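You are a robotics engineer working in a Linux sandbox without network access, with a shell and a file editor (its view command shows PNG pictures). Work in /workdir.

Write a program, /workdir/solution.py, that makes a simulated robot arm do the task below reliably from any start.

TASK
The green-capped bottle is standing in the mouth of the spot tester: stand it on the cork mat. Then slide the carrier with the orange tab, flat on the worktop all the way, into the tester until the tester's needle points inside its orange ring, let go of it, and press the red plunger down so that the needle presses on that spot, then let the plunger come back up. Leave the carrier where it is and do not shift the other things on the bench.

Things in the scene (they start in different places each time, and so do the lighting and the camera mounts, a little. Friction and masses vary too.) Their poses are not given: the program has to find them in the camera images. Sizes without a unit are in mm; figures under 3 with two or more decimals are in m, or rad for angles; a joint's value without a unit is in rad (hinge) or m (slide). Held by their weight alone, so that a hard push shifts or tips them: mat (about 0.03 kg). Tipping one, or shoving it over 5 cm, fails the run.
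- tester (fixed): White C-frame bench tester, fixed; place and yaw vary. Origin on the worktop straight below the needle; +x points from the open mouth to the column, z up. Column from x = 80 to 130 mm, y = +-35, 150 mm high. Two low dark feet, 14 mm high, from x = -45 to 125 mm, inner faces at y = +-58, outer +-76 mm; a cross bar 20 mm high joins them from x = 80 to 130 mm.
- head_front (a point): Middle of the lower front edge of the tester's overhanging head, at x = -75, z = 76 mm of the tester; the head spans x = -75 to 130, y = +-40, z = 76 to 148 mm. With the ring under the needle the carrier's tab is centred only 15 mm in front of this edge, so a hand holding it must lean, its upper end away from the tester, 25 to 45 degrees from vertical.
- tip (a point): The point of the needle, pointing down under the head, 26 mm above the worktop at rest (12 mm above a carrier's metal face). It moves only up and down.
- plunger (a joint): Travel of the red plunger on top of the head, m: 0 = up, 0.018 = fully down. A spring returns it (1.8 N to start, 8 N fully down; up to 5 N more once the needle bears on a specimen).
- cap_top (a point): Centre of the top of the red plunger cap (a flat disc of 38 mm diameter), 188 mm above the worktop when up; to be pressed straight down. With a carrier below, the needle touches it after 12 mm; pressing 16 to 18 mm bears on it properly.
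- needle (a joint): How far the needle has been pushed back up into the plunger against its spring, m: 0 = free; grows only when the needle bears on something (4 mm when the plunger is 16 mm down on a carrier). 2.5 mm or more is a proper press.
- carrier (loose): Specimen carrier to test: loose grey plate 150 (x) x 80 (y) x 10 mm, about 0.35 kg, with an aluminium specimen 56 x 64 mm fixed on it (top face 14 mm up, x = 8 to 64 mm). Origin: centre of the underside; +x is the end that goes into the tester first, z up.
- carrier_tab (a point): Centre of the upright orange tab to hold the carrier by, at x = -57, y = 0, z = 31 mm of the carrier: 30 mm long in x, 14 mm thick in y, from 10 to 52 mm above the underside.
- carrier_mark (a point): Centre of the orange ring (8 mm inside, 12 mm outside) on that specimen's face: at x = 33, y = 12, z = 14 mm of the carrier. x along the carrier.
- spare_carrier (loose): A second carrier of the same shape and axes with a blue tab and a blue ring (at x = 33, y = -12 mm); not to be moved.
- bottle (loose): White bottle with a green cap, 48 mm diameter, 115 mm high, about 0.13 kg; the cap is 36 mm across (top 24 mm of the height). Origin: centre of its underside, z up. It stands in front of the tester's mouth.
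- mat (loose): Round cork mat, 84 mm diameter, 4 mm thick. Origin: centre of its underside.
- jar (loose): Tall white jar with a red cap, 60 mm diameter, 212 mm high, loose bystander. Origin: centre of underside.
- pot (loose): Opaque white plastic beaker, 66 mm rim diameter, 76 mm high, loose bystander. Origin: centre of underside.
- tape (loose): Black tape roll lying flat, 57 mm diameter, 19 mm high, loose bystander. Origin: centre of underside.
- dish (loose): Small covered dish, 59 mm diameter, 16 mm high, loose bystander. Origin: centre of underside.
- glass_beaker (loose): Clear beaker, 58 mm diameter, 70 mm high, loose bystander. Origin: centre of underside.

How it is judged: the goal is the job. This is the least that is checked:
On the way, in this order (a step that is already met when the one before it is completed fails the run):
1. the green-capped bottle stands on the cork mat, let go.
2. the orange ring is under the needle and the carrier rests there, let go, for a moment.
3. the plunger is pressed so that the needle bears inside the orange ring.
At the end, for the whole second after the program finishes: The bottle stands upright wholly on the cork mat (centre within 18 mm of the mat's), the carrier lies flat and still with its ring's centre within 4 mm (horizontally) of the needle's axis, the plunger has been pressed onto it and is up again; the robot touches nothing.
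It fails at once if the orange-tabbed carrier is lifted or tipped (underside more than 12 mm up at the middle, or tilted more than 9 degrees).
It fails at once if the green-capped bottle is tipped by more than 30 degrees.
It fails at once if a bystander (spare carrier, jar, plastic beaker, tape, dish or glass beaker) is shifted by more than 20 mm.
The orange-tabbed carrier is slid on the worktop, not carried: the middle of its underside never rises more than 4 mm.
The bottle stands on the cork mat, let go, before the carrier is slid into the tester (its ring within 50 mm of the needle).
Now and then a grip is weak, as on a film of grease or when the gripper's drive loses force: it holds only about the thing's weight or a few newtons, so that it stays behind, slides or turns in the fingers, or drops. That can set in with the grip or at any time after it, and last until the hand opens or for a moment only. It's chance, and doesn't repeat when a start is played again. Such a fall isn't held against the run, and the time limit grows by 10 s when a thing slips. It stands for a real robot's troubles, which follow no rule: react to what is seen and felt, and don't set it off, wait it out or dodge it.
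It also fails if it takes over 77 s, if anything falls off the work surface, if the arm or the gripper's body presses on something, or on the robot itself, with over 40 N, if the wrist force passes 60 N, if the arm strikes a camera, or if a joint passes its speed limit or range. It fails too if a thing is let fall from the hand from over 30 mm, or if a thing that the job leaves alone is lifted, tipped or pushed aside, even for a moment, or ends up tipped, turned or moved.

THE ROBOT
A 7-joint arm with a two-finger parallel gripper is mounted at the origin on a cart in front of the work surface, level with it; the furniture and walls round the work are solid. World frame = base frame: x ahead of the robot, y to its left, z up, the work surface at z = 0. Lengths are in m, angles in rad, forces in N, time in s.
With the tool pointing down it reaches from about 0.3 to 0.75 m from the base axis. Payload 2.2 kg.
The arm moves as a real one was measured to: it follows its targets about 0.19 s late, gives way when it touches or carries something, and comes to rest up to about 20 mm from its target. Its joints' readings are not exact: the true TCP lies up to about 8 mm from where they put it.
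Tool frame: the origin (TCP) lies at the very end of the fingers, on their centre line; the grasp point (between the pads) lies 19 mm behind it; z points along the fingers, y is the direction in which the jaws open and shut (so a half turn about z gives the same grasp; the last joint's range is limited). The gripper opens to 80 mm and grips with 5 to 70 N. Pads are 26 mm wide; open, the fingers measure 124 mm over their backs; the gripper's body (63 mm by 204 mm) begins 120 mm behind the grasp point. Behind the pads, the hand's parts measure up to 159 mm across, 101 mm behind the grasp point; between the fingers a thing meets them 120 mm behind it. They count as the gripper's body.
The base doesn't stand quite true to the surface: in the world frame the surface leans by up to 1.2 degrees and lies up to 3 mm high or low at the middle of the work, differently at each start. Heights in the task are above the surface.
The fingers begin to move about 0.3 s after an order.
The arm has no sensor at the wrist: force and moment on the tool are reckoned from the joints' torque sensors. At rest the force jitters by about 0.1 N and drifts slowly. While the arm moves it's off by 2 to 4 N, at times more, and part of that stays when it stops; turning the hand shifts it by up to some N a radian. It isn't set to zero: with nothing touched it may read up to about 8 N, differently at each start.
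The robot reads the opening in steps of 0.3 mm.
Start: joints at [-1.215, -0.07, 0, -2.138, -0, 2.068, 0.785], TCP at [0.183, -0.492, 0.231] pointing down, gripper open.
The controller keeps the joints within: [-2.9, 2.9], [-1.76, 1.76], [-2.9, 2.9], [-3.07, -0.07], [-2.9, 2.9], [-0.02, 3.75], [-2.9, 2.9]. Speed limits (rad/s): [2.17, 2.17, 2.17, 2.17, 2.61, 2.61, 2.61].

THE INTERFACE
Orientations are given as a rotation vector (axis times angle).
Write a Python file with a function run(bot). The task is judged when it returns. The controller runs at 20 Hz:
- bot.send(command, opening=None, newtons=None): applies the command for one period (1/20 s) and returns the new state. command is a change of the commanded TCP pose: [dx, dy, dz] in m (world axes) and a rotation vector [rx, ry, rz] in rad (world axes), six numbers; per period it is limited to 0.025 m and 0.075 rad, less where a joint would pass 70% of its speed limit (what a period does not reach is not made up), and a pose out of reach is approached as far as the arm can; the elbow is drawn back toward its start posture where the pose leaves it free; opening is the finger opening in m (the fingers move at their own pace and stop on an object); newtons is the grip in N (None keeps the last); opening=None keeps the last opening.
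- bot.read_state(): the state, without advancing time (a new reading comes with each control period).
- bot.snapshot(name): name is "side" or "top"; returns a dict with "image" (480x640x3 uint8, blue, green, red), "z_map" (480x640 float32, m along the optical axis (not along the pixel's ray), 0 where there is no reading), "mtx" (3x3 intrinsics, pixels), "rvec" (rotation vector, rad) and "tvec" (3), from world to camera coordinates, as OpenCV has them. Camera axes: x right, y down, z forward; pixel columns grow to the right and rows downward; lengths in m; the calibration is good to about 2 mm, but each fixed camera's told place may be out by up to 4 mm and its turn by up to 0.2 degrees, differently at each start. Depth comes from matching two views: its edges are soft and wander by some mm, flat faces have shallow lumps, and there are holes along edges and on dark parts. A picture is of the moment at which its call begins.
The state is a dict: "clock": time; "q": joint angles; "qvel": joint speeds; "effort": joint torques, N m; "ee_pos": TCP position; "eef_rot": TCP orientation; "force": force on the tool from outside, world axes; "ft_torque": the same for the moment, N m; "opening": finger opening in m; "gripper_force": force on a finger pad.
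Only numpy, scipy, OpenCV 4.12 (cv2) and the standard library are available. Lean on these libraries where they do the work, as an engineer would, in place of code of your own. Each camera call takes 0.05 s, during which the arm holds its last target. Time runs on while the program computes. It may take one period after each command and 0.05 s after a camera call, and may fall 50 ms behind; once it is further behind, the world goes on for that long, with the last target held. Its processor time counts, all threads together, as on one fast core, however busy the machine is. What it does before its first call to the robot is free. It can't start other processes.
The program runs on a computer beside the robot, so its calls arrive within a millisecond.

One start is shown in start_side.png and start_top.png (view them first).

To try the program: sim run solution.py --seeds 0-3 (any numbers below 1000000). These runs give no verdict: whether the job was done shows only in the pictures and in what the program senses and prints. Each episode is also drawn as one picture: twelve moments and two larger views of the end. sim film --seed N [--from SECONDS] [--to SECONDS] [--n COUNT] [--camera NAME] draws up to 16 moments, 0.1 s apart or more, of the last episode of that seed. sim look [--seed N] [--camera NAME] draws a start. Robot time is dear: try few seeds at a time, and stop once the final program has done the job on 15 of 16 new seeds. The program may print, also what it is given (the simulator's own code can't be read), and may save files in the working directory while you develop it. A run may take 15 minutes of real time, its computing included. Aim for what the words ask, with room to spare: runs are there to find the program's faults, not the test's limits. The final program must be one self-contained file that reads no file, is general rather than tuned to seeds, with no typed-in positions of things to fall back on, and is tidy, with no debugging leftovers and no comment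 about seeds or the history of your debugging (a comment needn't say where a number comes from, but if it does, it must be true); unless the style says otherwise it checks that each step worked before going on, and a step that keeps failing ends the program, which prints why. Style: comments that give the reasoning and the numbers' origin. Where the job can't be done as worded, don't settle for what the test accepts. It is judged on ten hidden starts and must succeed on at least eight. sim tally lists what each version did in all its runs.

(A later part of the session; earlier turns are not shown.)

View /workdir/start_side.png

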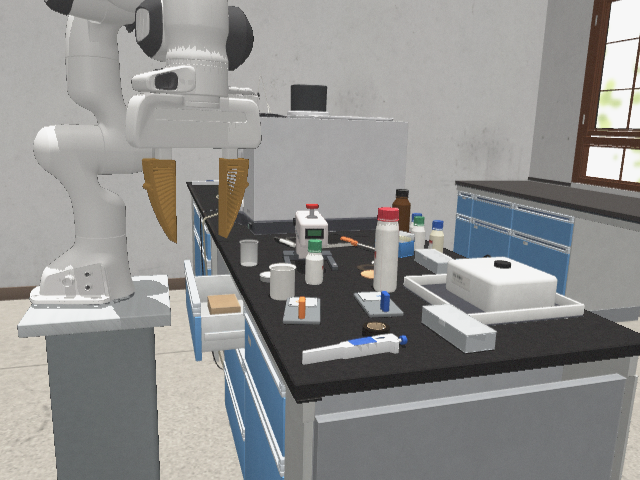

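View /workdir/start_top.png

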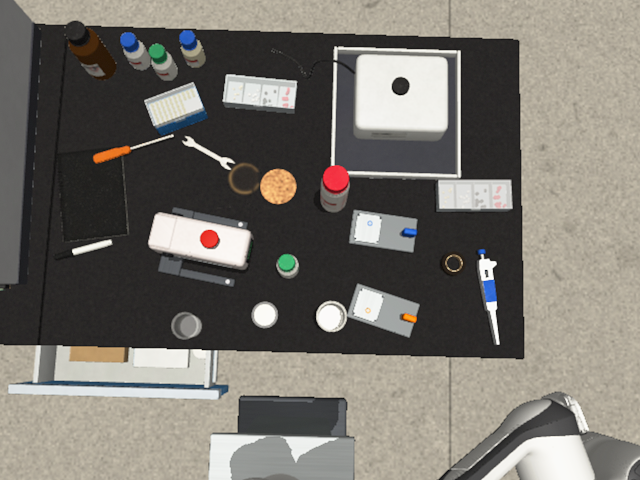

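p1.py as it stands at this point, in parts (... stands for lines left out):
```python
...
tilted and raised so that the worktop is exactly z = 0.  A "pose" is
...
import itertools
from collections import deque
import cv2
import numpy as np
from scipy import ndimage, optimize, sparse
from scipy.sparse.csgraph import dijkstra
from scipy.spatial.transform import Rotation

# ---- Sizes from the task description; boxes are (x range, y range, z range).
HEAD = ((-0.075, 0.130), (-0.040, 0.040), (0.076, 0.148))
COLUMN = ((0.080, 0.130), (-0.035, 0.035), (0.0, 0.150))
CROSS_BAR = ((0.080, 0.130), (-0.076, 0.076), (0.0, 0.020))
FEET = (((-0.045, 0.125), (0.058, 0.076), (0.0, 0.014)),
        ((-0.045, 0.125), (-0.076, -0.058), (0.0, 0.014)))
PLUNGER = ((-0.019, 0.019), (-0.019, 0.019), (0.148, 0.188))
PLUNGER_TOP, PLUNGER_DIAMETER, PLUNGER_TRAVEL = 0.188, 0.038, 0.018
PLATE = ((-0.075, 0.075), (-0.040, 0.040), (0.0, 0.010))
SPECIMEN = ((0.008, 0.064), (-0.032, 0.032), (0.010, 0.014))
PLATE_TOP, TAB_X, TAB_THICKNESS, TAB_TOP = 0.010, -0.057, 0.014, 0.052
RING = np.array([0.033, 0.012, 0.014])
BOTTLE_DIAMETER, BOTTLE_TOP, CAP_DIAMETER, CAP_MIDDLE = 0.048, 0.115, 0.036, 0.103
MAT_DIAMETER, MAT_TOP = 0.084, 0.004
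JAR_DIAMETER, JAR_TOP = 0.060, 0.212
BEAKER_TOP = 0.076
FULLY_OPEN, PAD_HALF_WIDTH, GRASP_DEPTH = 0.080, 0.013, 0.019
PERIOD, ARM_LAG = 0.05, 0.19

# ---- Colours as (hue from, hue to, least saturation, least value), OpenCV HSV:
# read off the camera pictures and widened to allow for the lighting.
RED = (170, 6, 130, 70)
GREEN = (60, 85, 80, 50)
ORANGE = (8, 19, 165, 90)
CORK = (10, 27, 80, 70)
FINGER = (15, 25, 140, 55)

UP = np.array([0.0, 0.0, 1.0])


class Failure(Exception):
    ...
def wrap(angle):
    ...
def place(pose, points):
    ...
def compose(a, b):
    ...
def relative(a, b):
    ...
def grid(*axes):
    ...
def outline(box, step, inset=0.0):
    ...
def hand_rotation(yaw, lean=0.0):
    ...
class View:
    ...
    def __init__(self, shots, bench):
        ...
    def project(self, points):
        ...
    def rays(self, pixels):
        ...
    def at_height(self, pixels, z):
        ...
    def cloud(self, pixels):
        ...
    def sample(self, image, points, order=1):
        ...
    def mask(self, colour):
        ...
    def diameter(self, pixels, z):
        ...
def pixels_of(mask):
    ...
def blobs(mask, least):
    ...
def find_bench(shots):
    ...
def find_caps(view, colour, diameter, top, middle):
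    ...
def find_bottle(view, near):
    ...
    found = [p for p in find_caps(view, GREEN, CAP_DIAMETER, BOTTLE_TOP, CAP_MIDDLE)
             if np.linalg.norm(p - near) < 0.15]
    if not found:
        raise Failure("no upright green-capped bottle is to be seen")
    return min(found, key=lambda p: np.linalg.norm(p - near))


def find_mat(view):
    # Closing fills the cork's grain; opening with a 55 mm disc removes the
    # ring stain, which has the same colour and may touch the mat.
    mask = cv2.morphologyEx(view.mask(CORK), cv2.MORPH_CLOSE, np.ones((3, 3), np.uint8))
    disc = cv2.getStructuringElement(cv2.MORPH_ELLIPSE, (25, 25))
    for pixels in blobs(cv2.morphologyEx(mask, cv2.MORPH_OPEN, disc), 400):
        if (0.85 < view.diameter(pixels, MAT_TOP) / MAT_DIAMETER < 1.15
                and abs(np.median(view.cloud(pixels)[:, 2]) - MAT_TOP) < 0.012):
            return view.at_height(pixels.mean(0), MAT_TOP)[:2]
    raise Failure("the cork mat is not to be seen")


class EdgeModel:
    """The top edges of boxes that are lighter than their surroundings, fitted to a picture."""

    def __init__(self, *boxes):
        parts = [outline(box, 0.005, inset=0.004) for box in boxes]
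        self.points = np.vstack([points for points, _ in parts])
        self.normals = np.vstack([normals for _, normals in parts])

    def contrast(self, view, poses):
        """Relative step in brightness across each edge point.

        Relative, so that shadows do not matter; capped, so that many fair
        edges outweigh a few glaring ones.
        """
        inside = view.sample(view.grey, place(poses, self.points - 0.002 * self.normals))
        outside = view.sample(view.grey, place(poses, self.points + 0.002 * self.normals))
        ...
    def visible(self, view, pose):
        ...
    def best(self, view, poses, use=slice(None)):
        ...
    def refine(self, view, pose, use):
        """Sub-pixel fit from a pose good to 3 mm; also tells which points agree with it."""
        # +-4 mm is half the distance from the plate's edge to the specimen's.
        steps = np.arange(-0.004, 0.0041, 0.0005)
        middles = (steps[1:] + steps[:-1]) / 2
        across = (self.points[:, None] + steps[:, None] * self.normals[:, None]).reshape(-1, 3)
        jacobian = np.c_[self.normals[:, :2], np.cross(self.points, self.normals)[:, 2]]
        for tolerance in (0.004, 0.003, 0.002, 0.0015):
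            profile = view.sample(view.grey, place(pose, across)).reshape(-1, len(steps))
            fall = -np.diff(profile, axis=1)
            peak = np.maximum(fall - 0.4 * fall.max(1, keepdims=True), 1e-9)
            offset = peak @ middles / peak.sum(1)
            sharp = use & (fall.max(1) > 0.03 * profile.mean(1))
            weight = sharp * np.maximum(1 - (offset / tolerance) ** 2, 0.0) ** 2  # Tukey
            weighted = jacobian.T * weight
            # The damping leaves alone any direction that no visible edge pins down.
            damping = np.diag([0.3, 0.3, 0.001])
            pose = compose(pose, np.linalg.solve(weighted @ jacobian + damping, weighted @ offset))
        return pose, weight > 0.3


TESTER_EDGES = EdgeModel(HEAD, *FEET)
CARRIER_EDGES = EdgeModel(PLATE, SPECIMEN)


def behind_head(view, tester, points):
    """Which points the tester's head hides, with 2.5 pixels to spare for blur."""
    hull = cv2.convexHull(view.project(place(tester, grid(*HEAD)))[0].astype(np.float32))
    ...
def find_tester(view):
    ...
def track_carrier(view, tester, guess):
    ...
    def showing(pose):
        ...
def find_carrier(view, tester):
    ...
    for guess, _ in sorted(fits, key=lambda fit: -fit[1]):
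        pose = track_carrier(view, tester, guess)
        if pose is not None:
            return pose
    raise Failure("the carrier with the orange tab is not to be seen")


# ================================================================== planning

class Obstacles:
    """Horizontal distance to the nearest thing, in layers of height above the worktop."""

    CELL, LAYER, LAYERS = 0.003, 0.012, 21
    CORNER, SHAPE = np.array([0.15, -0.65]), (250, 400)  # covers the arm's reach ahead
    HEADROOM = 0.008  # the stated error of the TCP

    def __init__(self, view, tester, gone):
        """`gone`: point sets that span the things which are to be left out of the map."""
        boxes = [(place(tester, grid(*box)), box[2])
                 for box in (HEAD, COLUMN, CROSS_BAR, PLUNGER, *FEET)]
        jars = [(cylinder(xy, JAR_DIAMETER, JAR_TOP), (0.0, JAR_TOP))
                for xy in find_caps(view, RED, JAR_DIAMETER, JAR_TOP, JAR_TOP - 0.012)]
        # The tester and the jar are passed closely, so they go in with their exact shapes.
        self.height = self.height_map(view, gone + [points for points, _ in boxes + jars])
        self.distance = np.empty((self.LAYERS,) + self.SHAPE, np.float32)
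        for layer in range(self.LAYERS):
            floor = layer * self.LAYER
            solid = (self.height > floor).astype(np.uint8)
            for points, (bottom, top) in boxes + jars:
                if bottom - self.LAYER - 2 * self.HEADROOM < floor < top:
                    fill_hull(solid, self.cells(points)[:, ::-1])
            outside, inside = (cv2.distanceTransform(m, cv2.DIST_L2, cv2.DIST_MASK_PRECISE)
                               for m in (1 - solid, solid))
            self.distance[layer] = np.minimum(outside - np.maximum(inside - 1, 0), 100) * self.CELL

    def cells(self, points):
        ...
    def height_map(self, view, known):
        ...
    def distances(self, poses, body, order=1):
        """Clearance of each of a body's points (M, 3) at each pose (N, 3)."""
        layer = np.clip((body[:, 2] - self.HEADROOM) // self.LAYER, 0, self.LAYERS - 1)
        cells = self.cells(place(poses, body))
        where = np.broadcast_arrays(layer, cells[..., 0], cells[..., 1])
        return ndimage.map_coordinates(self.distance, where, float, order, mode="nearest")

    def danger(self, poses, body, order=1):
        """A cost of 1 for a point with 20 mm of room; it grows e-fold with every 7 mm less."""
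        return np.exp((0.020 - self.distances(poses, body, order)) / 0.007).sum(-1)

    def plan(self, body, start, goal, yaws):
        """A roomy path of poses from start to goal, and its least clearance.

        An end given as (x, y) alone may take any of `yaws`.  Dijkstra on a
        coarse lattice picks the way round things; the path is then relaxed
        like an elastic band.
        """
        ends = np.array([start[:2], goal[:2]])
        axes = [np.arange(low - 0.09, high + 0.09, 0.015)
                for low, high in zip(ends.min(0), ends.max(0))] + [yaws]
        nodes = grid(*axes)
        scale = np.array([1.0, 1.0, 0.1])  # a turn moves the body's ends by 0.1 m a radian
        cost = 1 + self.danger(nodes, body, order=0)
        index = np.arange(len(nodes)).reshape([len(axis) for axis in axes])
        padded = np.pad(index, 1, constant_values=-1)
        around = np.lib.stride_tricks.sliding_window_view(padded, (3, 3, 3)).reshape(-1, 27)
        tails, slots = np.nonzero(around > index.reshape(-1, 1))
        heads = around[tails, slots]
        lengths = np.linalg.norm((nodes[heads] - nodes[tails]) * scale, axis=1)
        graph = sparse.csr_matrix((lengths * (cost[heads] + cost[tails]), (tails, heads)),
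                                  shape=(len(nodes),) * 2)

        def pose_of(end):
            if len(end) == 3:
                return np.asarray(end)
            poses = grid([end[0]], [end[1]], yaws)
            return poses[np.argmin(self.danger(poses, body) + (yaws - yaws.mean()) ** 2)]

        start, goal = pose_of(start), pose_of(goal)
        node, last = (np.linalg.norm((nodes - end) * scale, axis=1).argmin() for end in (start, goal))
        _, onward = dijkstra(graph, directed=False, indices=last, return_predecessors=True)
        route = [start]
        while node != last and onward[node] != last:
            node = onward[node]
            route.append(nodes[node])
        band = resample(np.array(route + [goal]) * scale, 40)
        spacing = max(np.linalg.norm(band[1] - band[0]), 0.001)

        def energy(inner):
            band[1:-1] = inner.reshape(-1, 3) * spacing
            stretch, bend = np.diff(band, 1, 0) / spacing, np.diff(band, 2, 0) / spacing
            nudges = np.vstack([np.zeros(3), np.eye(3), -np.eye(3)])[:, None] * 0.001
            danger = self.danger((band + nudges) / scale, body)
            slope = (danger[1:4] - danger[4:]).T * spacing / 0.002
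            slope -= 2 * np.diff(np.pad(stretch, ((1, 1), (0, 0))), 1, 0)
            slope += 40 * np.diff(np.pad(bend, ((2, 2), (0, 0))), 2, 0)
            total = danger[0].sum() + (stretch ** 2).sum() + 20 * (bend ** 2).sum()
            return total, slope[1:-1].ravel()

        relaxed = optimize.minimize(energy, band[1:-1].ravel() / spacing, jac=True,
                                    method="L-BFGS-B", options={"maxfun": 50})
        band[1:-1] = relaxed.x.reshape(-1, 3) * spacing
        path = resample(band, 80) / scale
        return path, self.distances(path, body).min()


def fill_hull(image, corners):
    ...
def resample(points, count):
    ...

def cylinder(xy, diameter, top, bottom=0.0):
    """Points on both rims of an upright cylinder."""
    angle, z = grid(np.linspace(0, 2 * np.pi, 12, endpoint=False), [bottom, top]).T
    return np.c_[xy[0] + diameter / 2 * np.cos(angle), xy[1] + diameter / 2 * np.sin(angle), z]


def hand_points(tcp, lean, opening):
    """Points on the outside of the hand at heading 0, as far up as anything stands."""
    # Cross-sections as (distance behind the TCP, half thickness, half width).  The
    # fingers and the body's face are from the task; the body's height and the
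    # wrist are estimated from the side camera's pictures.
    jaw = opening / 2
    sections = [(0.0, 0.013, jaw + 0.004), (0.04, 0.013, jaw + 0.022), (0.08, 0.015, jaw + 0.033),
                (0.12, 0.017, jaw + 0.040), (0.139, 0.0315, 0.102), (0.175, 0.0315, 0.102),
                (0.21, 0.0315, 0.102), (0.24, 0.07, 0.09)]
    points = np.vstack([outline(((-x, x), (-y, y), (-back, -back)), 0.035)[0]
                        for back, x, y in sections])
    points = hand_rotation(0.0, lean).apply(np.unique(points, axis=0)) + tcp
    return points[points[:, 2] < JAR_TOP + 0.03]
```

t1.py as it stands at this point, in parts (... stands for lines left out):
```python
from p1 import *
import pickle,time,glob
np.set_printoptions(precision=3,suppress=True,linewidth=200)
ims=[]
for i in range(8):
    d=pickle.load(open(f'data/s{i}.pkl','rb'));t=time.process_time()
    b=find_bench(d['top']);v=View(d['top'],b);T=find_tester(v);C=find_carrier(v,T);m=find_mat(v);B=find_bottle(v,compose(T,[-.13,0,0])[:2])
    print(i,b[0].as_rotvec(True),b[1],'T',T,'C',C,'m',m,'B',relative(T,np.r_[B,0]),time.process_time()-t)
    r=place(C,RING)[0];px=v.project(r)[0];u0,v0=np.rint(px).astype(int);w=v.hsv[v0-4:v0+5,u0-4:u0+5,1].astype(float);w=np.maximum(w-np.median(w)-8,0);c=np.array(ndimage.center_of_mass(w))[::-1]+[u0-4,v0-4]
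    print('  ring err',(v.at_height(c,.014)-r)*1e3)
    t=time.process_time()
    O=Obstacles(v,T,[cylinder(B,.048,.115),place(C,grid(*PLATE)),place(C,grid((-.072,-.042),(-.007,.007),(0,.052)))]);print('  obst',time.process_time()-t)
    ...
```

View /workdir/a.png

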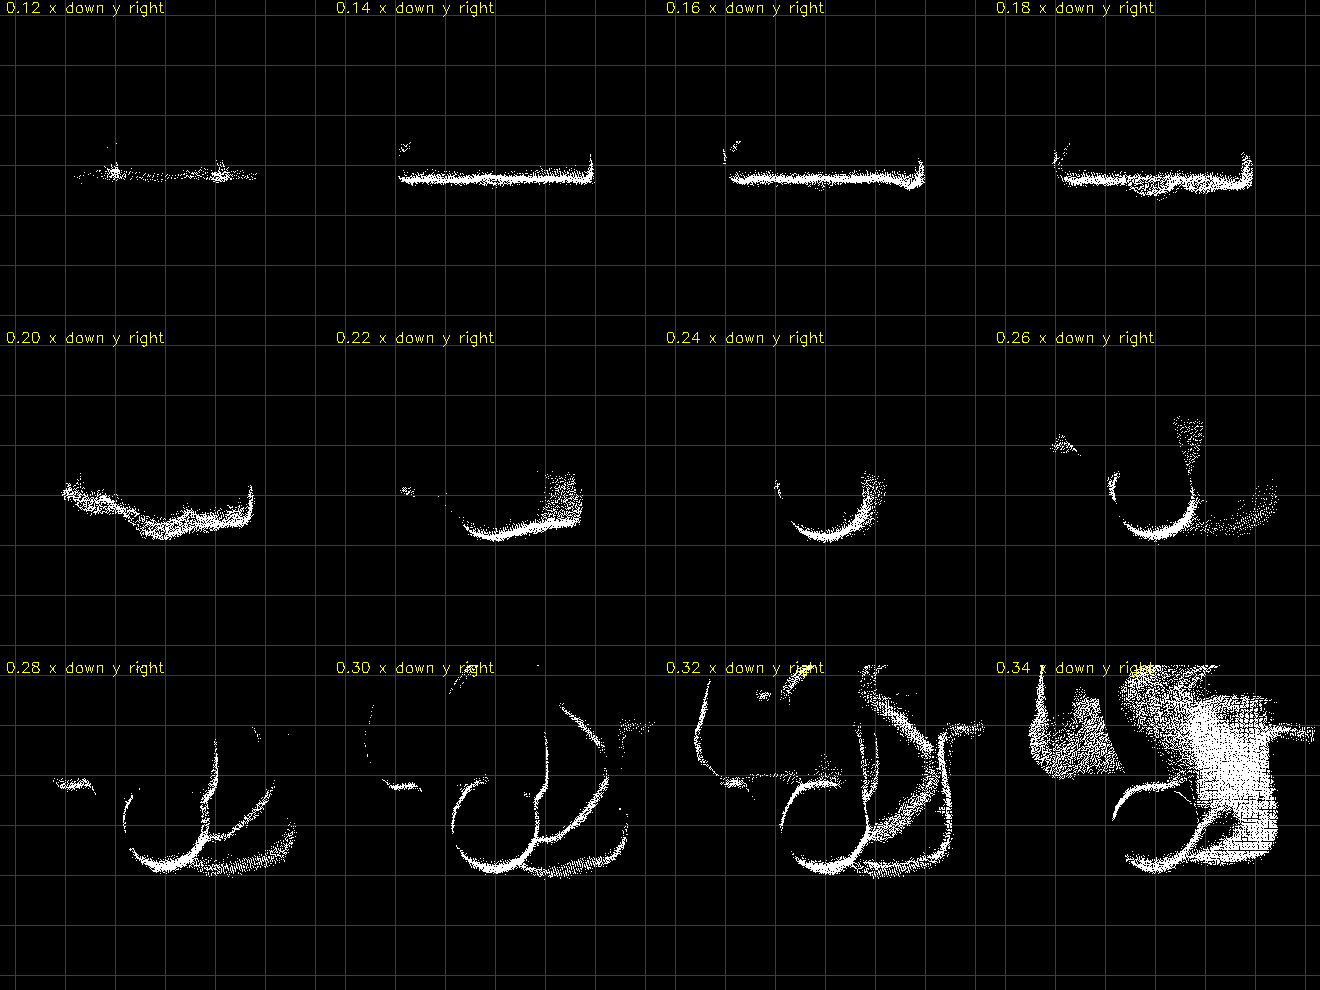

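```bash
cd /workdir; python3 - <<'E'
s=open('p1.py').read()
def rep(a,b):
    global s
    assert s.count(a)==1,a
    s=s.replace(a,b)
def between(a,b,new):
    global s
    i=s.index(a);j=s.index(b,i) if b else len(s);s=s[:i]+new+s[j:]
between('def find_mat','class EdgeModel','''def find_mat(view):
    """Matches a cork disc with nothing like cork round it.

    That ignores the ring stain of the same colour, and still works with the
    bottle standing on the mat.
    """
    pixels = pixels_of(view.mask(CORK))
    flat_depth = view.project(view.at_height(pixels, MAT_TOP))[1]
    low = abs(view.depth[pixels[:, 1], pixels[:, 0]] - flat_depth) < 0.04
    if low.sum() > 200:
        cork = np.zeros(view.grey.shape, np.float32)
        cork[pixels[low, 1], pixels[low, 0]] = 1.0
        radius = MAT_DIAMETER / 2 * view.mtx[0, 0] / np.median(flat_depth[low])
        reach = int(radius) + 4
        r = np.hypot(*np.mgrid[-reach:reach + 1, -reach:reach + 1])
        match = cv2.filter2D(cork, -1, np.clip(radius - r, -1.0, 1.0) * (r <= reach))
        _, score, _, centre = cv2.minMaxLoc(match)
        if score > 0.2 * np.pi * radius ** 2:
            return view.at_height(centre, MAT_TOP)[:2]
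    raise Failure("the cork mat is not to be seen")


''')
rep("EdgeModel(HEAD, *FEET)","EdgeModel(HEAD, CROSS_BAR, *FEET)")
rep("FEET = (((-0.045, 0.125), (0.058, 0.076), (0.0, 0.014)),\n        ((-0.045, 0.125),","FEET = (((-0.045, 0.080), (0.058, 0.076), (0.0, 0.014)),  # as far as the cross bar\n        ((-0.045, 0.080),")
rep("0.03 * profile","0.02 * profile")
rep('''    def __init__(self, view, tester, gone):
        """`gone`: point sets that span the things which are to be left out of the map."""''','''    def __init__(self, view, tester, gone, added=()):
        """`gone` and `added` are point sets that span things to leave out and to put in."""''')
between("        boxes = [(place(tester","        self.distance = np","""        # The tester and the jar are passed closely, so they go in with their exact shapes.
        exact = [place(tester, grid(*box)) for box in (HEAD, COLUMN, CROSS_BAR, PLUNGER, *FEET)]
        exact += [cylinder(xy, JAR_DIAMETER, JAR_TOP)
                  for xy in find_caps(view, RED, JAR_DIAMETER, JAR_TOP, JAR_TOP - 0.012)]
        self.height = self.height_map(view, gone + exact)
""")
rep("""            for points, (bottom, top) in boxes + jars:
                if bottom - self.LAYER - 2 * self.HEADROOM < floor < top:""","""            for points in (*exact, *added):
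                bottom, top = points[:, 2].min(), points[:, 2].max()
                if bottom - self.LAYER - 2 * self.HEADROOM < floor < top:""")
between("    def danger","    def plan",'''    def danger(self, poses, body, order=1):
        """A cost that is 1 at 25 mm of room and grows e-fold with every 7 mm less.

        The room is a soft minimum over the body.  The hand's upper parts are
        allowed 8 mm less than they have, as the camera does not follow them.
        """
        room = self.distances(poses, body, order) - 0.008 * (body[:, 2] > 0.1)
        return np.exp((0.025 - room) / 0.0035).sum(-1) ** 0.5

''')
rep("np.arange(low - 0.09, high + 0.09, 0.015)","np.arange(low - 0.08, high + 0.08, 0.01)")
between("        An end given as","        coarse lattice","""        Of the possible poses for each end the roomiest is taken.  Dijkstra on a
""")
rep("def plan(self, body, start, goal, yaws)","def plan(self, body, starts, goals, yaws)")
rep("        ends = np.array([start[:2], goal[:2]])","""        start, goal = (poses[self.danger(poses, body).argmin()] for poses in (starts, goals))
        ends = np.array([start[:2], goal[:2]])""")
between("\n        def pose_of","        node, last","")
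rep('"maxfun": 50','"maxfun": 80')
rep("2 * np.pi, 12, endpoint","2 * np.pi, 16, endpoint")
between("def hand_points",None,'''def hand_points(tcp, lean, opening):
    """Points on the outside of the hand at heading 0, as far up as anything stands."""
    # Cross-sections as (distance behind the TCP, half thickness, half width).  The
    # widths of fingers and body are from the task, the rest from depth pictures.
    jaw = opening / 2
    sections = [(0.0, 0.013, jaw + 0.004), (0.04, 0.013, jaw + 0.022), (0.08, 0.013, jaw + 0.033),
                (0.12, 0.015, jaw + 0.040), (0.139, 0.0315, 0.102), (0.17, 0.0315, 0.102),
                (0.205, 0.0315, 0.102), (0.235, 0.030, 0.093), (0.21, 0.045, 0.030)]
    points = np.vstack([outline(((-x, x), (-y, y), (-back, -back)), 0.03)[0]
                        for back, x, y in sections])
    points = hand_rotation(0.0, lean).apply(np.unique(points, axis=0)) + tcp
    return points[points[:, 2] < JAR_TOP + 0.02]


''')
rep("# ================================================================== planning",'''def find_fingertips(view, expected, yaw):
    """Where the shut, leaning fingers' foremost corner really is, or None.

    From above they make an arrowhead: its point gives the place along the
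    heading, and its symmetry the place across.
    """
    nearby = np.zeros(view.grey.shape, np.uint8)
    cv2.circle(nearby, np.rint(view.project(expected)[0]).astype(int).tolist(), 25, 255, -1)
    patches = blobs(view.mask(FINGER) & nearby, 60)
    if not patches:
        return None
    local = place([0.0, 0.0, -yaw], view.at_height(np.vstack(patches), expected[2]) - expected)
    ahead = local[:, 0].max() + 0.001  # the outline lies half a pixel beyond the last centre
    across = local[local[:, 0] > ahead - 0.012, 1].mean()
    return expected + place([0.0, 0.0, yaw], [ahead, across, 0.0])[0]


def cap_height(view, xy):
    """Height of the green cap's top in the side view, for a bottle held at xy; None if hidden."""
    axis = np.r_[xy, BOTTLE_TOP]
    centre, depth = view.project(axis)
    pixels = pixels_of(view.mask(CAP_GREEN))
    seen = view.depth[pixels[:, 1], pixels[:, 0]]
    points = view.eye + view.rays(pixels) * depth
    # Depth tells the cap from the tester's green display, 7 cm or more behind it.
    near = (np.linalg.norm(points[:, :2] - xy, axis=1) < 0.035) & (abs(seen - depth) < 0.045)
    print('DBG cap', near.sum(), end=' ')
    return np.percentile(points[near, 2], 95) if near.sum() >= 20 else None


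# ================================================================== planning''')
rep("GREEN = (60, 85, 80, 50)","GREEN = (60, 85, 80, 50)\nCAP_GREEN = (69, 85, 70, 35)")
open('p1.py','w').write(s)
E
cat > p2.py <<'E'
# ======================================================================= arm

class Arm:
    """Steers the hand through "stances": (x, y, z, yaw, lean) of the TCP in the bench frame.

    Joint friction leaves the arm some 6 mm and 20 mrad short of its target.
    An integrator takes that out.  It compares the arm with the stance asked
    for 0.2 s earlier, so that the plain lag does not wind it up.
    """

    SCALE = np.array([1.0, 1.0, 1.0, 0.3, 0.35])  # metres of path that a radian counts for

    def __init__(self, bot, bench):
        self.bot, self.bench = bot, bench
        self.offset = np.zeros(3)  # TCP as seen and felt, less TCP by the joints' readings
        self.trim = np.zeros(6)
        self.opening, self.newtons = FULLY_OPEN, 20.0
        self.sense(bot.read_state())
        self.sent = (self.position, self.rotation)
        self.stance = np.r_[self.position, self.pose[2], 0.0]
        self.history = deque([self.stance] * 5, maxlen=5)

    def sense(self, state):
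        tilt, origin = self.bench
        self.state = state
        self.position = tilt.inv().apply(state["ee_pos"] - origin) + self.offset
        self.rotation = tilt.inv() * Rotation.from_rotvec(state["eef_rot"])
        jaws = self.rotation.as_matrix()[:, 1]
        self.pose = np.r_[self.position[:2], np.arctan2(-jaws[0], jaws[1]) % (2 * np.pi)]
        self.force = np.array(state["force"])

    def recalibrate(self, shift):
        """Moves the belief about the TCP by `shift`, without moving the arm."""
        self.offset = self.offset + shift
        self.stance = self.stance + np.r_[shift, 0.0, 0.0]
        self.history.extend([self.stance] * 5)
        self.sense(self.state)

    def error(self, stance):
        turn = hand_rotation(*stance[3:]) * self.rotation.inv()
        return np.r_[stance[:3] - self.position, turn.as_rotvec()]

    def step(self, stance=None, bearing=None):
        """One control period.

        With `bearing`, the height gives by up to 2.5 mm either way to keep the
        upward force reading at that value.
        """
        # The state belongs to the last command; the three oldest are 0.1 to 0.2 s before it.
        error = self.error(np.average(self.history, 0, [0.6, 0.3, 0.1, 0.0, 0.0]))
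        if bearing is not None:  # the arm gives about 1 mm a newton; half that gain is calm
            error[2] += np.clip((self.force[2] - bearing) * 0.0005 - error[2], -0.0025, 0.0025)
        # Gains of 3/s, and 6/s for small errors to get through the dead band;
        # an integrator behind 0.19 s of lag would oscillate from about 8/s.
        unit = np.repeat([0.001, 0.004], 3)
        rate = 3.0 * (np.clip(error, -6 * unit, 6 * unit) + np.clip(error, -unit, unit))
        self.trim = np.clip(self.trim + rate * PERIOD, -30 * unit, 30 * unit)
        if stance is not None:
            self.stance = np.array(stance, float)
        self.history.append(self.stance)
        position = self.stance[:3] - self.offset + self.trim[:3]
        rotation = Rotation.from_rotvec(self.trim[3:]) * hand_rotation(*self.stance[3:])
        change = [position - self.sent[0], (rotation * self.sent[1].inv()).as_rotvec()]
        self.sent = (position, rotation)
        self.sense(self.bot.send(self.bench[0].apply(change).ravel(), self.opening, self.newtons))

    def look(self, camera="top", count=1):
        """The arm's last reading is of the same moment as the first picture."""
        self.history.extend([self.stance] * count)
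        return View([self.bot.snapshot(camera) for _ in range(count)], self.bench)

    def settle(self, tolerance=0.0015, seconds=1.2):
        calm = 0
        for _ in range(round(seconds / PERIOD)):
            self.step()
            error = self.error(self.stance)
            close = max(np.linalg.norm(error[:3]), 0.15 * np.linalg.norm(error[3:])) < tolerance
            calm = calm + 1 if close else 0
            if calm == 2:
                return

    def move(self, *stances, speed):
        """Runs through the stances; backs away if it meets anything."""
        unloaded = self.force
        points = timed([self.stance, *stances], self.SCALE, speed)
        for i, stance in enumerate(points):
            self.step(stance)
            if np.linalg.norm(self.force - unloaded) > BUMP_FORCE:
                for earlier in points[max(i - 15, 0):max(i - 3, 1)][::-1]:
                    self.step(earlier)
                raise Failure("the hand ran into something")

    def travel(self, *stances):
        """Straight up, across above everything on the bench, and down to the stances."""
        corners = np.array([self.stance, stances[0]])
        corners[:, 2] = TRAVEL_HEIGHT
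        self.move(*corners, *stances, speed=0.35)

    def touch_down(self, lowest, newtons, speed=0.02):
        """Sinks until pushed back with `newtons`; False if it reaches `lowest` first."""
        unloaded = self.force[2]
        for _ in range(round(((self.stance[2] - lowest) / speed + 1.0) / PERIOD)):
            stance = self.stance.copy()
            stance[2] = max(stance[2] - speed * PERIOD, lowest - 0.002)
            self.step(stance)
            if self.force[2] - unloaded > newtons:
                self.stance = np.r_[stance[:2], self.position[2], stance[3:]]
                self.history.extend([self.stance] * 5)
                return True
            if self.position[2] < lowest:
                break
        return False

    def set_fingers(self, opening, newtons=20.0):
        """Moves the fingers until they stop, and returns their opening then."""
        self.opening, self.newtons = opening, newtons
        readings = []
        # They start 0.3 s late and are read in steps of 0.3 mm.
        while len(readings) < 9 or (np.ptp(readings[-3:]) > 0.0004 and len(readings) < 40):
            self.step()
            readings.append(self.state["opening"])
        return readings[-1]


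def timed(path, scale, speed, ramp=0.4):
    """One point per period along a polyline.

    A moving average over `ramp` seconds rounds the corners and gives the
    start and the stop a steady acceleration.
    """
    path = np.array(path) * scale
    length = np.linalg.norm(np.diff(path, axis=0), axis=1).sum()
    half = round(ramp / PERIOD / 2)
    points = np.pad(resample(path, int(length / speed / PERIOD) + 2), ((half, half), (0, 0)), "edge")
    return ndimage.uniform_filter1d(points, 2 * half + 1, axis=0, mode="nearest")[1:] / scale


def stance_at(pose, z, lean=0.0):
    return np.array([pose[0], pose[1], z, pose[2], lean])


# ======================================================================= job

TRIES = 4
TRAVEL_HEIGHT = JAR_TOP + 0.05
BUMP_FORCE = 20.0  # well above the reading's error in motion, half of the 40 N allowed
TOUCH_FORCE = 4.0  # in slow motion the reading wanders by up to 2 N

# The pads hold the bottle's body about its middle: its weight has no lever to
# turn it with, and if it slides down it is still upright between the fingers.
BOTTLE_GRIP_Z = BOTTLE_TOP / 2 - GRASP_DEPTH + 0.004

# At the low end of the 25 to 45 degrees that the head calls for: more lean would
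# swing the hand back toward the jar and put the wrist out of reach sooner.
LEAN = np.radians(28.0)
TAB_OPENING = 0.042  # 14 mm to spare on each side of the tab
FINGER_GAP = 0.004  # between the fingertips and the plate, while they hold the tab
RING_TOLERANCE = 0.002  # half the ring's inner radius; the rest is for measuring error


def plate_contact_z(lean):
    """Height of the TCP when the leaning fingers' lower corners rest on the carrier's plate."""
    return PLATE_TOP + PAD_HALF_WIDTH * np.sin(lean)


def tab_hold(lean):
    """The hand's pose in the carrier's frame that puts the grasp point in the tab's middle."""
    return np.array([TAB_X + GRASP_DEPTH * np.sin(lean), 0.0, 0.0])


def drawn_back(stance):
    """40 mm back along the fingers; at LEAN that takes their tips 13 mm clear of the head."""
    return stance - np.r_[hand_rotation(*stance[3:]).apply(0.04 * UP), 0.0, 0.0]


def can_reach(carrier, lean):
    """Whether the arm can hold the tab with its elbow still bent.

    The link sizes are those of a Franka Panda, which this arm matches: the
    wrist's centre lies 0.317 m behind the TCP and 0.088 m aside, and at most
    0.719 m from the shoulder, which is 0.333 m up.
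    """
    stance = stance_at(compose(carrier, tab_hold(lean)), plate_contact_z(lean), lean)
    axis = hand_rotation(*stance[3:]).apply(UP)
    span = stance[:3] - 0.317 * axis - 0.333 * UP
    return np.hypot(span @ axis, np.linalg.norm(np.cross(span, axis)) - 0.088) < 0.68


class Job:
    def __init__(self, bot):
        # The arm starts beside the bench, so this first view shows all of it.
        shots = [bot.snapshot("top") for _ in range(5)]
        bench = find_bench(shots)
        view = View(shots, bench)
        self.tester = find_tester(view)
        self.carrier = find_carrier(view, self.tester)
        self.mat = find_mat(view)
        self.bottle = find_bottle(view, compose(self.tester, [HEAD[0][0] - 0.05, 0.0, 0.0])[:2])
        bottle = cylinder(self.bottle, BOTTLE_DIAMETER, BOTTLE_TOP)
        mat = cylinder(self.mat, MAT_DIAMETER, MAT_TOP)
        carrier = [place(self.carrier, grid(*box)) for box in (PLATE, TAB)]
        self.bottle_map = Obstacles(view, self.tester, [bottle, mat])
        self.carrier_map = Obstacles(view, self.tester, [bottle, *carrier],
                                     [mat, cylinder(self.mat, BOTTLE_DIAMETER + 0.02, BOTTLE_TOP)])
        self.arm = Arm(bot, bench)

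    def go_to_lookout(self):
        """High up and leaning away, 30 cm out: the camera sees tester, mat and fingertips."""
        self.arm.travel(stance_at(compose(self.tester, [-0.30, 0.0, 0.0]), TRAVEL_HEIGHT, LEAN))
        self.arm.settle(0.006)

    def calibrate_hand(self):
        """Camera and joints may disagree by over 1 cm: measures that on the fingertips."""
        arm = self.arm
        arm.opening = 0.0
        self.go_to_lookout()
        for _ in range(TRIES):
            arm.settle(0.003)
            expected = arm.position + arm.rotation.apply([-PAD_HALF_WIDTH, 0.0, 0.0])
            seen = find_fingertips(arm.look(), expected, arm.pose[2])
            if seen is not None and np.linalg.norm(seen - expected) < 0.022:
                arm.recalibrate(seen - expected)
                print('DBG offset', arm.offset * 1e3)
                return
        raise Failure("the fingertips are not seen where the joints put them")

    # ---------------------------------------------------------------- bottle

    def stand_bottle_on_mat(self):
        for _ in range(TRIES):
            self.carry_bottle()
            let_go_at = self.arm.position[:2]
            self.go_to_lookout()
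            view = self.arm.look(count=2)
            self.bottle, self.mat = find_bottle(view, let_go_at), find_mat(view)
            miss = np.linalg.norm(self.bottle - self.mat)
            print(f"the bottle stands {miss * 1000:.0f} mm from the mat's centre")
            if miss < 0.012:  # at 18 mm it would reach the rim
                return
        raise Failure("the bottle could not be stood on the mat")

    def plan_carry(self):
        """Carries low, so that a slip is no fall: 15 mm up, or 33 mm to cross tape or dish."""
        # The last joint ends at 59 degrees from the bearing; these headings stay 10 inside that.
        bearing = max(np.arctan2(y, x) for x, y in (self.bottle, self.mat))
        yaws = bearing + np.radians(np.arange(70.0, 131.0, 10.0))
        starts, goals = (grid([x], [y], yaws) for x, y in (self.bottle, self.mat))
        hand = hand_points(BOTTLE_GRIP_Z * UP, 0.0, FULLY_OPEN)
        for lift in (0.015, 0.033, BEAKER_TOP + 0.02):
            body = np.vstack([hand, cylinder((0.0, 0.0), BOTTLE_DIAMETER, lift + 0.08, lift)])
            path, room = self.bottle_map.plan(body, starts, goals, yaws)
            print('DBG carry', lift, room, np.degrees(path[[0, -1], 2]))
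            if room > 0.008:
                return path, lift
        raise Failure("there is no clear way to the mat")

    def carry_bottle(self):
        """One try.  It ends with the bottle set down, on the mat unless it slipped."""
        arm = self.arm
        path, lift = self.plan_carry()
        arm.opening = FULLY_OPEN
        arm.travel(stance_at(path[0], BOTTLE_TOP + 0.03))
        arm.settle(0.004)
        arm.move(stance_at(path[0], BOTTLE_GRIP_Z), speed=0.13)
        arm.settle()
        if abs(arm.set_fingers(0.0, 30.0) - BOTTLE_DIAMETER) < 0.006:
            self.carry_along(path, BOTTLE_GRIP_Z + lift)
            arm.touch_down(BOTTLE_GRIP_Z - 0.008, TOUCH_FORCE, speed=0.025)
        else:
            print("the fingers missed the bottle")
        arm.set_fingers(FULLY_OPEN)
        arm.move(np.r_[arm.stance[:2], BOTTLE_TOP + 0.02, arm.stance[3:]], speed=0.2)

    def carry_along(self, path, z):
        """Lifts and carries, and stops at the nearest level spot if the bottle sinks in the grip.

        Its 1.3 N of weight is lost in the force reading's error, so the side
        camera watches the cap's height instead.
        """
        arm = self.arm
        heights = []

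        def sunk():
            top = cap_height(arm.look("side"), arm.position[:2])
            if top is not None:
                heights.append(top - arm.position[2])
                print('%.1f' % (heights[-1] * 1e3), end=';')
            # Twice running by more than two pixels.
            return len(heights) > 2 and max(heights[-2:]) < heights[0] - 0.007

        stances = np.array([stance_at(pose, z) for pose in path])
        lifting = timed([arm.stance, stances[0]], arm.SCALE, 0.06)
        pause = [stances[0]] * 5  # the arm's lag
        for i, stance in enumerate([*lifting, *pause, *timed(stances, arm.SCALE, 0.13)]):
            if i % 4 == 0 and sunk():
                print("the bottle slipped; setting it down to grip it again")
                self.go_to_level_spot(path, stances)
                break
            arm.step(stance)
        arm.settle(0.002)

    def go_to_level_spot(self, path, stances):
        """Along the path, on or back, to where there is only worktop or only mat below."""
        arm = self.arm
        foot = cylinder((0.0, 0.0), BOTTLE_DIAMETER, 0.0)
        from_rim = abs(np.linalg.norm(path[:, :2] - self.mat, axis=1) - MAT_DIAMETER / 2)
        level = ((self.bottle_map.distances(path, foot).min(1) > 0.012)
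                 & (from_rim > BOTTLE_DIAMETER / 2 + 0.008))
        level[0] = True  # it stood there
        here = np.linalg.norm(path[:, :2] - arm.position[:2], axis=1).argmin()
        spot = min(np.flatnonzero(level), key=lambda i: abs(i - here))
        arm.move(*stances[np.linspace(here, spot, abs(spot - here) + 1, dtype=int)], speed=0.08)

    # --------------------------------------------------------------- carrier

    def ring_miss(self, carrier):
        return np.linalg.norm(place(carrier, RING)[0, :2] - self.tester[:2])

    def put_ring_under_needle(self):
        arm = self.arm
        for attempt in range(TRIES + 1):  # one go may be spent on pulling it within reach
            path, lean = self.plan_slide()
            grip = stance_at(compose(self.carrier, tab_hold(lean)), plate_contact_z(lean), lean)
            if self.grip_tab(grip, from_afar=attempt == 0):
                self.slide_along(path)
            else:
                print("the fingers missed the tab")
            arm.set_fingers(TAB_OPENING)
            clear = drawn_back(arm.stance)
            # Letting go may nudge it, so the look that counts is taken with the hand off it.
            arm.move(clear, clear + [0.0, 0.0, 0.02, 0.0, LEAN - lean], speed=0.1)
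            arm.settle(0.004)
            self.carrier = find_carrier(arm.look(count=3), self.tester)
            print(f"the ring lies {self.ring_miss(self.carrier) * 1000:.1f} mm from the needle")
            if self.ring_miss(self.carrier) < RING_TOLERANCE:
                return
        raise Failure("the ring could not be brought under the needle")

    def plan_slide(self):
        """The carrier's path and the hand's lean.

        A carrier too far away for the full lean is held more upright, and
        slid only until the full lean can reach it.
        """
        lean = next((a for a in np.linspace(LEAN, 0.0, 15) if can_reach(self.carrier, a)), None)
        if lean is None:
            raise Failure("the carrier is out of reach")
        tcp = tab_hold(lean) + (plate_contact_z(lean) + FINGER_GAP) * UP
        body = np.vstack([outline(PLATE, 0.012)[0], hand_points(tcp, lean, TAB_OPENING)])
        # With the ring in place the plate is 6 mm from one foot, which leaves it
        # a few degrees to turn by.
        about_ring = self.tester + grid([0.0], [0.0], np.radians(np.arange(-3.0, 3.1)))
        goals = np.c_[place(about_ring, -RING)[:, 0, :2], about_ring[:, 2]]
        yaws = self.tester[2] + np.radians(np.arange(-42.0, 43.0, 6.0))
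        path, room = self.carrier_map.plan(body, self.carrier[None], goals, yaws)
        print('DBG slide', np.degrees(lean), room, self.carrier_map.distances(path, body[body[:, 2] > .1]).min())
        if room < 0.0:
            raise Failure("there is no clear way into the tester")
        if lean < LEAN:
            too_far = [i for i, pose in enumerate(path) if not can_reach(pose, LEAN)]
            path = path[:too_far[-1] + 10]
        return path, lean

    def grip_tab(self, contact, from_afar):
        """Feels for the plate, whose height the camera and joints give only to 1 cm, and grips."""
        arm = self.arm
        above = contact + [0.0, 0.0, 0.014, 0.0, 0.0]
        arm.opening = TAB_OPENING
        if from_afar:
            arm.travel(drawn_back(above))
        else:
            arm.move(drawn_back(above), speed=0.1)
        arm.settle(0.004)
        arm.move(above, speed=0.08)
        arm.settle(0.002)
        if not arm.touch_down(contact[2] - 0.016, TOUCH_FORCE):
            return False
        arm.recalibrate((contact[2] - arm.position[2]) * UP)
        print('DBG offset', arm.offset * 1e3)
        arm.step(contact + [0.0, 0.0, FINGER_GAP, 0.0, 0.0])
        arm.settle()
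        return abs(arm.set_fingers(0.0, 40.0) - TAB_THICKNESS) < 0.004

    def slide_along(self, path):
        """Slides the held carrier along the path; stops early if it slips or is blocked.

        The camera keeps measuring how the hand sits on the carrier, so the
        errors of the joints' readings and of the grip drop out.
        """
        arm = self.arm
        z, lean = arm.position[2], arm.stance[4]
        unloaded = arm.force
        hold = relative(self.carrier, arm.pose)
        first_hold, unseen = None, 0
        poses = timed(path, np.array([1.0, 1.0, 0.15]), 0.065, ramp=1.0)
        for i, pose in enumerate([*poses, *[path[-1]] * 50]):
            if i % 4 == 0:
                seen = track_carrier(arm.look(), self.tester, compose(arm.pose, relative(hold, np.zeros(3))))
                unseen = unseen + 1 if seen is None else 0
                if seen is not None:
                    measured = relative(seen, arm.pose)
                    if first_hold is None:
                        first_hold = hold = measured
                    slip = measured - first_hold
                    print('DBG hold %.2f' % arm.state['clock'], np.round(measured * 1e3, 1), np.round(relative(self.tester, compose(seen, RING * [1, 1, 0])) * 1e3, 1), np.round(arm.force - unloaded, 1), round((arm.position[2] - z) * 1e3, 1))
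                    if np.linalg.norm(slip[:2]) > 0.009 or abs(slip[2]) > 0.09:
                        print("the carrier slipped in the fingers")
                        break
                    hold = hold + 0.4 * (measured - hold)
                if i > len(poses) and self.ring_miss(compose(arm.pose, relative(hold, np.zeros(3)))) < 0.0006:
                    break
            if np.linalg.norm(arm.force - unloaded) > BUMP_FORCE:
                print("the carrier is blocked")
                break
            # Bearing down with 3 N keeps it flat on the worktop.
            arm.step(stance_at(compose(pose, hold), z, lean), bearing=unloaded[2] + 3.0)
        arm.stance = stance_at(arm.pose, arm.position[2], lean)
        arm.history.extend([arm.stance] * 5)

    # --------------------------------------------------------------- plunger

    def press_plunger(self):
        """Pushes the cap down to its stop with the shut fingertips.

        The springs give at most 8 + 5 N, so 18 N means that the full 18 mm is
        used, whatever the error in height.
        """
        arm = self.arm
        x, y, _ = self.tester
        # A heading square to the arm leaves the last joint well inside its range.
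        above = stance_at([x, y, np.arctan2(y, x) + np.pi / 2], PLUNGER_TOP + 0.012)
        stop = PLUNGER_TOP - PLUNGER_TRAVEL
        arm.move(arm.stance + [0.0, 0.0, 0.02, 0.0, 0.0], speed=0.2)
        arm.opening = 0.0
        arm.travel(above)
        for _ in range(TRIES):
            arm.settle()
            stopped = arm.touch_down(stop - 0.01, 18.0, speed=0.015)
            height = arm.position[2]
            for _ in range(8):
                arm.step()
            print('DBG press', height)
            for stance in timed([arm.stance, above], arm.SCALE, 0.05):
                arm.step(stance)
            if stopped and abs(height - stop) < 0.007:
                return
        raise Failure("the plunger did not go down to its stop")

    def check_result(self):
        self.go_to_lookout()
        view = self.arm.look(count=3)
        c = find_carrier(view, self.tester)
        print('DBG final', relative(self.tester, compose(c, RING * [1, 1, 0])) * 1e3)


def run(bot):
    try:
        job = Job(bot)
        job.calibrate_hand()
        job.stand_bottle_on_mat()
        job.put_ring_under_needle()
        job.press_plunger()
        job.check_result()
    except Failure as failure:
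        print(f"stopped: {failure}")
E
sed -i 's/^PLATE_TOP, TAB_X/TAB = ((-0.072, -0.042), (-0.007, 0.007), (0.010, 0.052))\nPLATE_TOP, TAB_X/' p1.py
cat > wrap.py <<'E'

_run = run
class _Rec:
    def __init__(s, b): s.b=b; s.L=[]; s.S=[]
    def read_state(s): return s.b.read_state()
    def send(s,c,o=None,n=None):
        st=s.b.send(c,o,n); a=_J[0].arm; s.L.append((st,a.stance.copy(),a.trim.copy(),a.position.copy())); return st
    def snapshot(s,n):
        st=s.b.read_state(); x=s.b.snapshot(n); s.S.append((n,st,x)); return x
_J=[]
_init=Job.__init__
def _i(self,bot):
    _J.append(self); _init(self,bot)
Job.__init__=_i
def run(bot):
    import pickle
    r=_Rec(bot)
    try: _run(r)
    finally:
        h=int(r.S[0][2]['tvec'][1]*1e5); print('log',h)
        pickle.dump((r.L,r.S),open(f'data/r{h}.pkl','wb'))
E
cat > t1.py <<'E'
import pickle,time,sys
exec(open('p1.py').read()+open('p2.py').read())
class B:
    def __init__(s,d):s.d=d;s.i=0
    def snapshot(s,n):s.i+=1;return s.d[n][s.i%3]
    def read_state(s):return s.d['state']
ims=[]
for i in range(8):
    t=time.process_time();j=Job(B(pickle.load(open(f'data/s{i}.pkl','rb'))));t1=time.process_time();Q,_=j.plan_carry();t2=time.process_time();P,l=j.plan_slide();print(i,j.mat,t1-t,t2-t1,time.process_time()-t2)
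    O=j.carrier_map
    im=cv2.applyColorMap(np.clip((O.distance[0]<=0)*60+O.height*1500,0,255).astype(np.uint8),cv2.COLORMAP_TURBO);im=cv2.resize(im,None,fx=2,fy=2,interpolation=0)
    for p in P[::8].tolist()+[P[-1]]:
      cv2.polylines(im,[cv2.convexHull((O.cells(place(p,grid(*PLATE)))[:,::-1]*2).astype(np.int32))],1,(255,255,255))
    cv2.polylines(im,[(O.cells(Q)[:,::-1]*2).astype(np.int32)],0,(255,0,255))
    ims.append(im[::-1,::-1][20:430,60:720])
cv2.imwrite('a.png',np.vstack([np.hstack(ims[i:i+2]) for i in range(0,8,2)]))
print(j.arm.stance,j.arm.error(j.arm.stance),hand_rotation(0,.5).as_matrix())
E
OMP_NUM_THREADS=1 python3 t1.py
```

View /workdir/a.png

```text
DBG tester [ 0.01695202 -0.88018861  8.19448645] 126 143
DBG track 55 87 149
DBG carry 0.015 0.040930893697955016 [72.6484405 82.6484405]
DBG slide 28.0 0.0049361621537605295 0.0363732299498811
0 [0.70895776 0.03279423] 0.2559639 0.18821469999999996 0.43528389999999995
DBG tester [ 0.68511054  0.094862   -3.32721081] 99 135
DBG track 45 88 151
DBG carry 0.015 0.004505145714746596 [110.40450927 160.40450927]
DBG carry 0.033 0.035830203609685404 [110.40450927 160.40450927]
DBG slide 28.0 0.004717399650211528 0.01639711317385625
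1 [0.38131465 0.22375632] 0.22915769000000008 0.39557829999999994 0.45580343000000023
DBG tester [ 0.03629158 -1.59905002  2.57151183] 88 143
DBG track 55 88 149
DBG carry 0.015 0.044522556729770055 [ 73.40185169 113.40185169]
DBG slide 28.0 0.004296791961444141 0.0108840030782031
2 [0.71018429 0.04221575] 0.2075954600000003 0.18264652000000003 0.3416949599999999
DBG tester [ 0.2082912  -1.01726451  7.11694965] 101 139
DBG track 46 66 149
DBG carry 0.015 -1.2721414799476338e-05 [151.98993866 161.98993866]
DBG carry 0.033 0.019840925729611165 [151.98993866 161.98993866]
DBG slide 28.0 0.005317038447635857 0.019060987509594736
3 [0.38568976 0.24091155] 0.23536435700000036 0.4022737799999998 0.38346208000000015
DBG tester [ 0.2253638  -0.85811154  1.99942178] 110 143
DBG track 54 71 150
DBG carry 0.015 0.0025082491058041174 [ 99.62281505 159.62281505]
DBG carry 0.033 0.03026657702621833 [ 99.62281505 159.62281505]
DBG slide 28.0 0.0038010426257204678 0.02351473740905992
4 [0.38668534 0.21987156] 0.22910386000000038 0.39494044000000006 0.38212173999999965
DBG tester [ 0.55418737 -1.20012627 14.2229866 ] 89 137
DBG track 53 79 149
DBG carry 0.015 0.049996807097939716 [112.74688045  82.74688045]
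DBG slide 28.0 0.004708865073116561 0.0163799018397843
5 [0.71004866 0.03406733] 0.21912926999999982 0.1814868599999997 0.3526373100000004
DBG tester [-2.83333473e-03 -1.52004015e+00  1.09175193e+01] 48 139
DBG track 47 74 150
DBG carry 0.015 0.040674706927622456 [ 72.39321463 102.39321463]
DBG slide 22.0 0.004608519811142148 0.02012840409954751
6 [0.71138292 0.02973138] 0.2388180000000002 0.18654691999999962 0.3847420100000001
DBG tester [ 0.27006109 -1.11534449 -0.48011308] 94 143
DBG track 49 83 150
DBG carry 0.015 0.0433807644212284 [92.73574224 72.73574224]
DBG slide 28.0 0.00449020929251454 0.02816806812349191
7 [0.70877294 0.03386803] 0.2374696200000006 0.18625278999999928 0.4126344590000004
[ 0.18619174 -0.48613639  0.23598795  1.92648296  0.        ] [ 0.00000000e+00  0.00000000e+00  0.00000000e+00  7.16623044e-03
 -2.10424727e-02  6.77796204e-06] [[-8.77582562e-01  6.37519848e-17  4.79425539e-01]
 [ 1.07472868e-16  1.00000000e+00  6.37519848e-17]
 [-4.79425539e-01  1.07472868e-16 -8.77582562e-01]]
```

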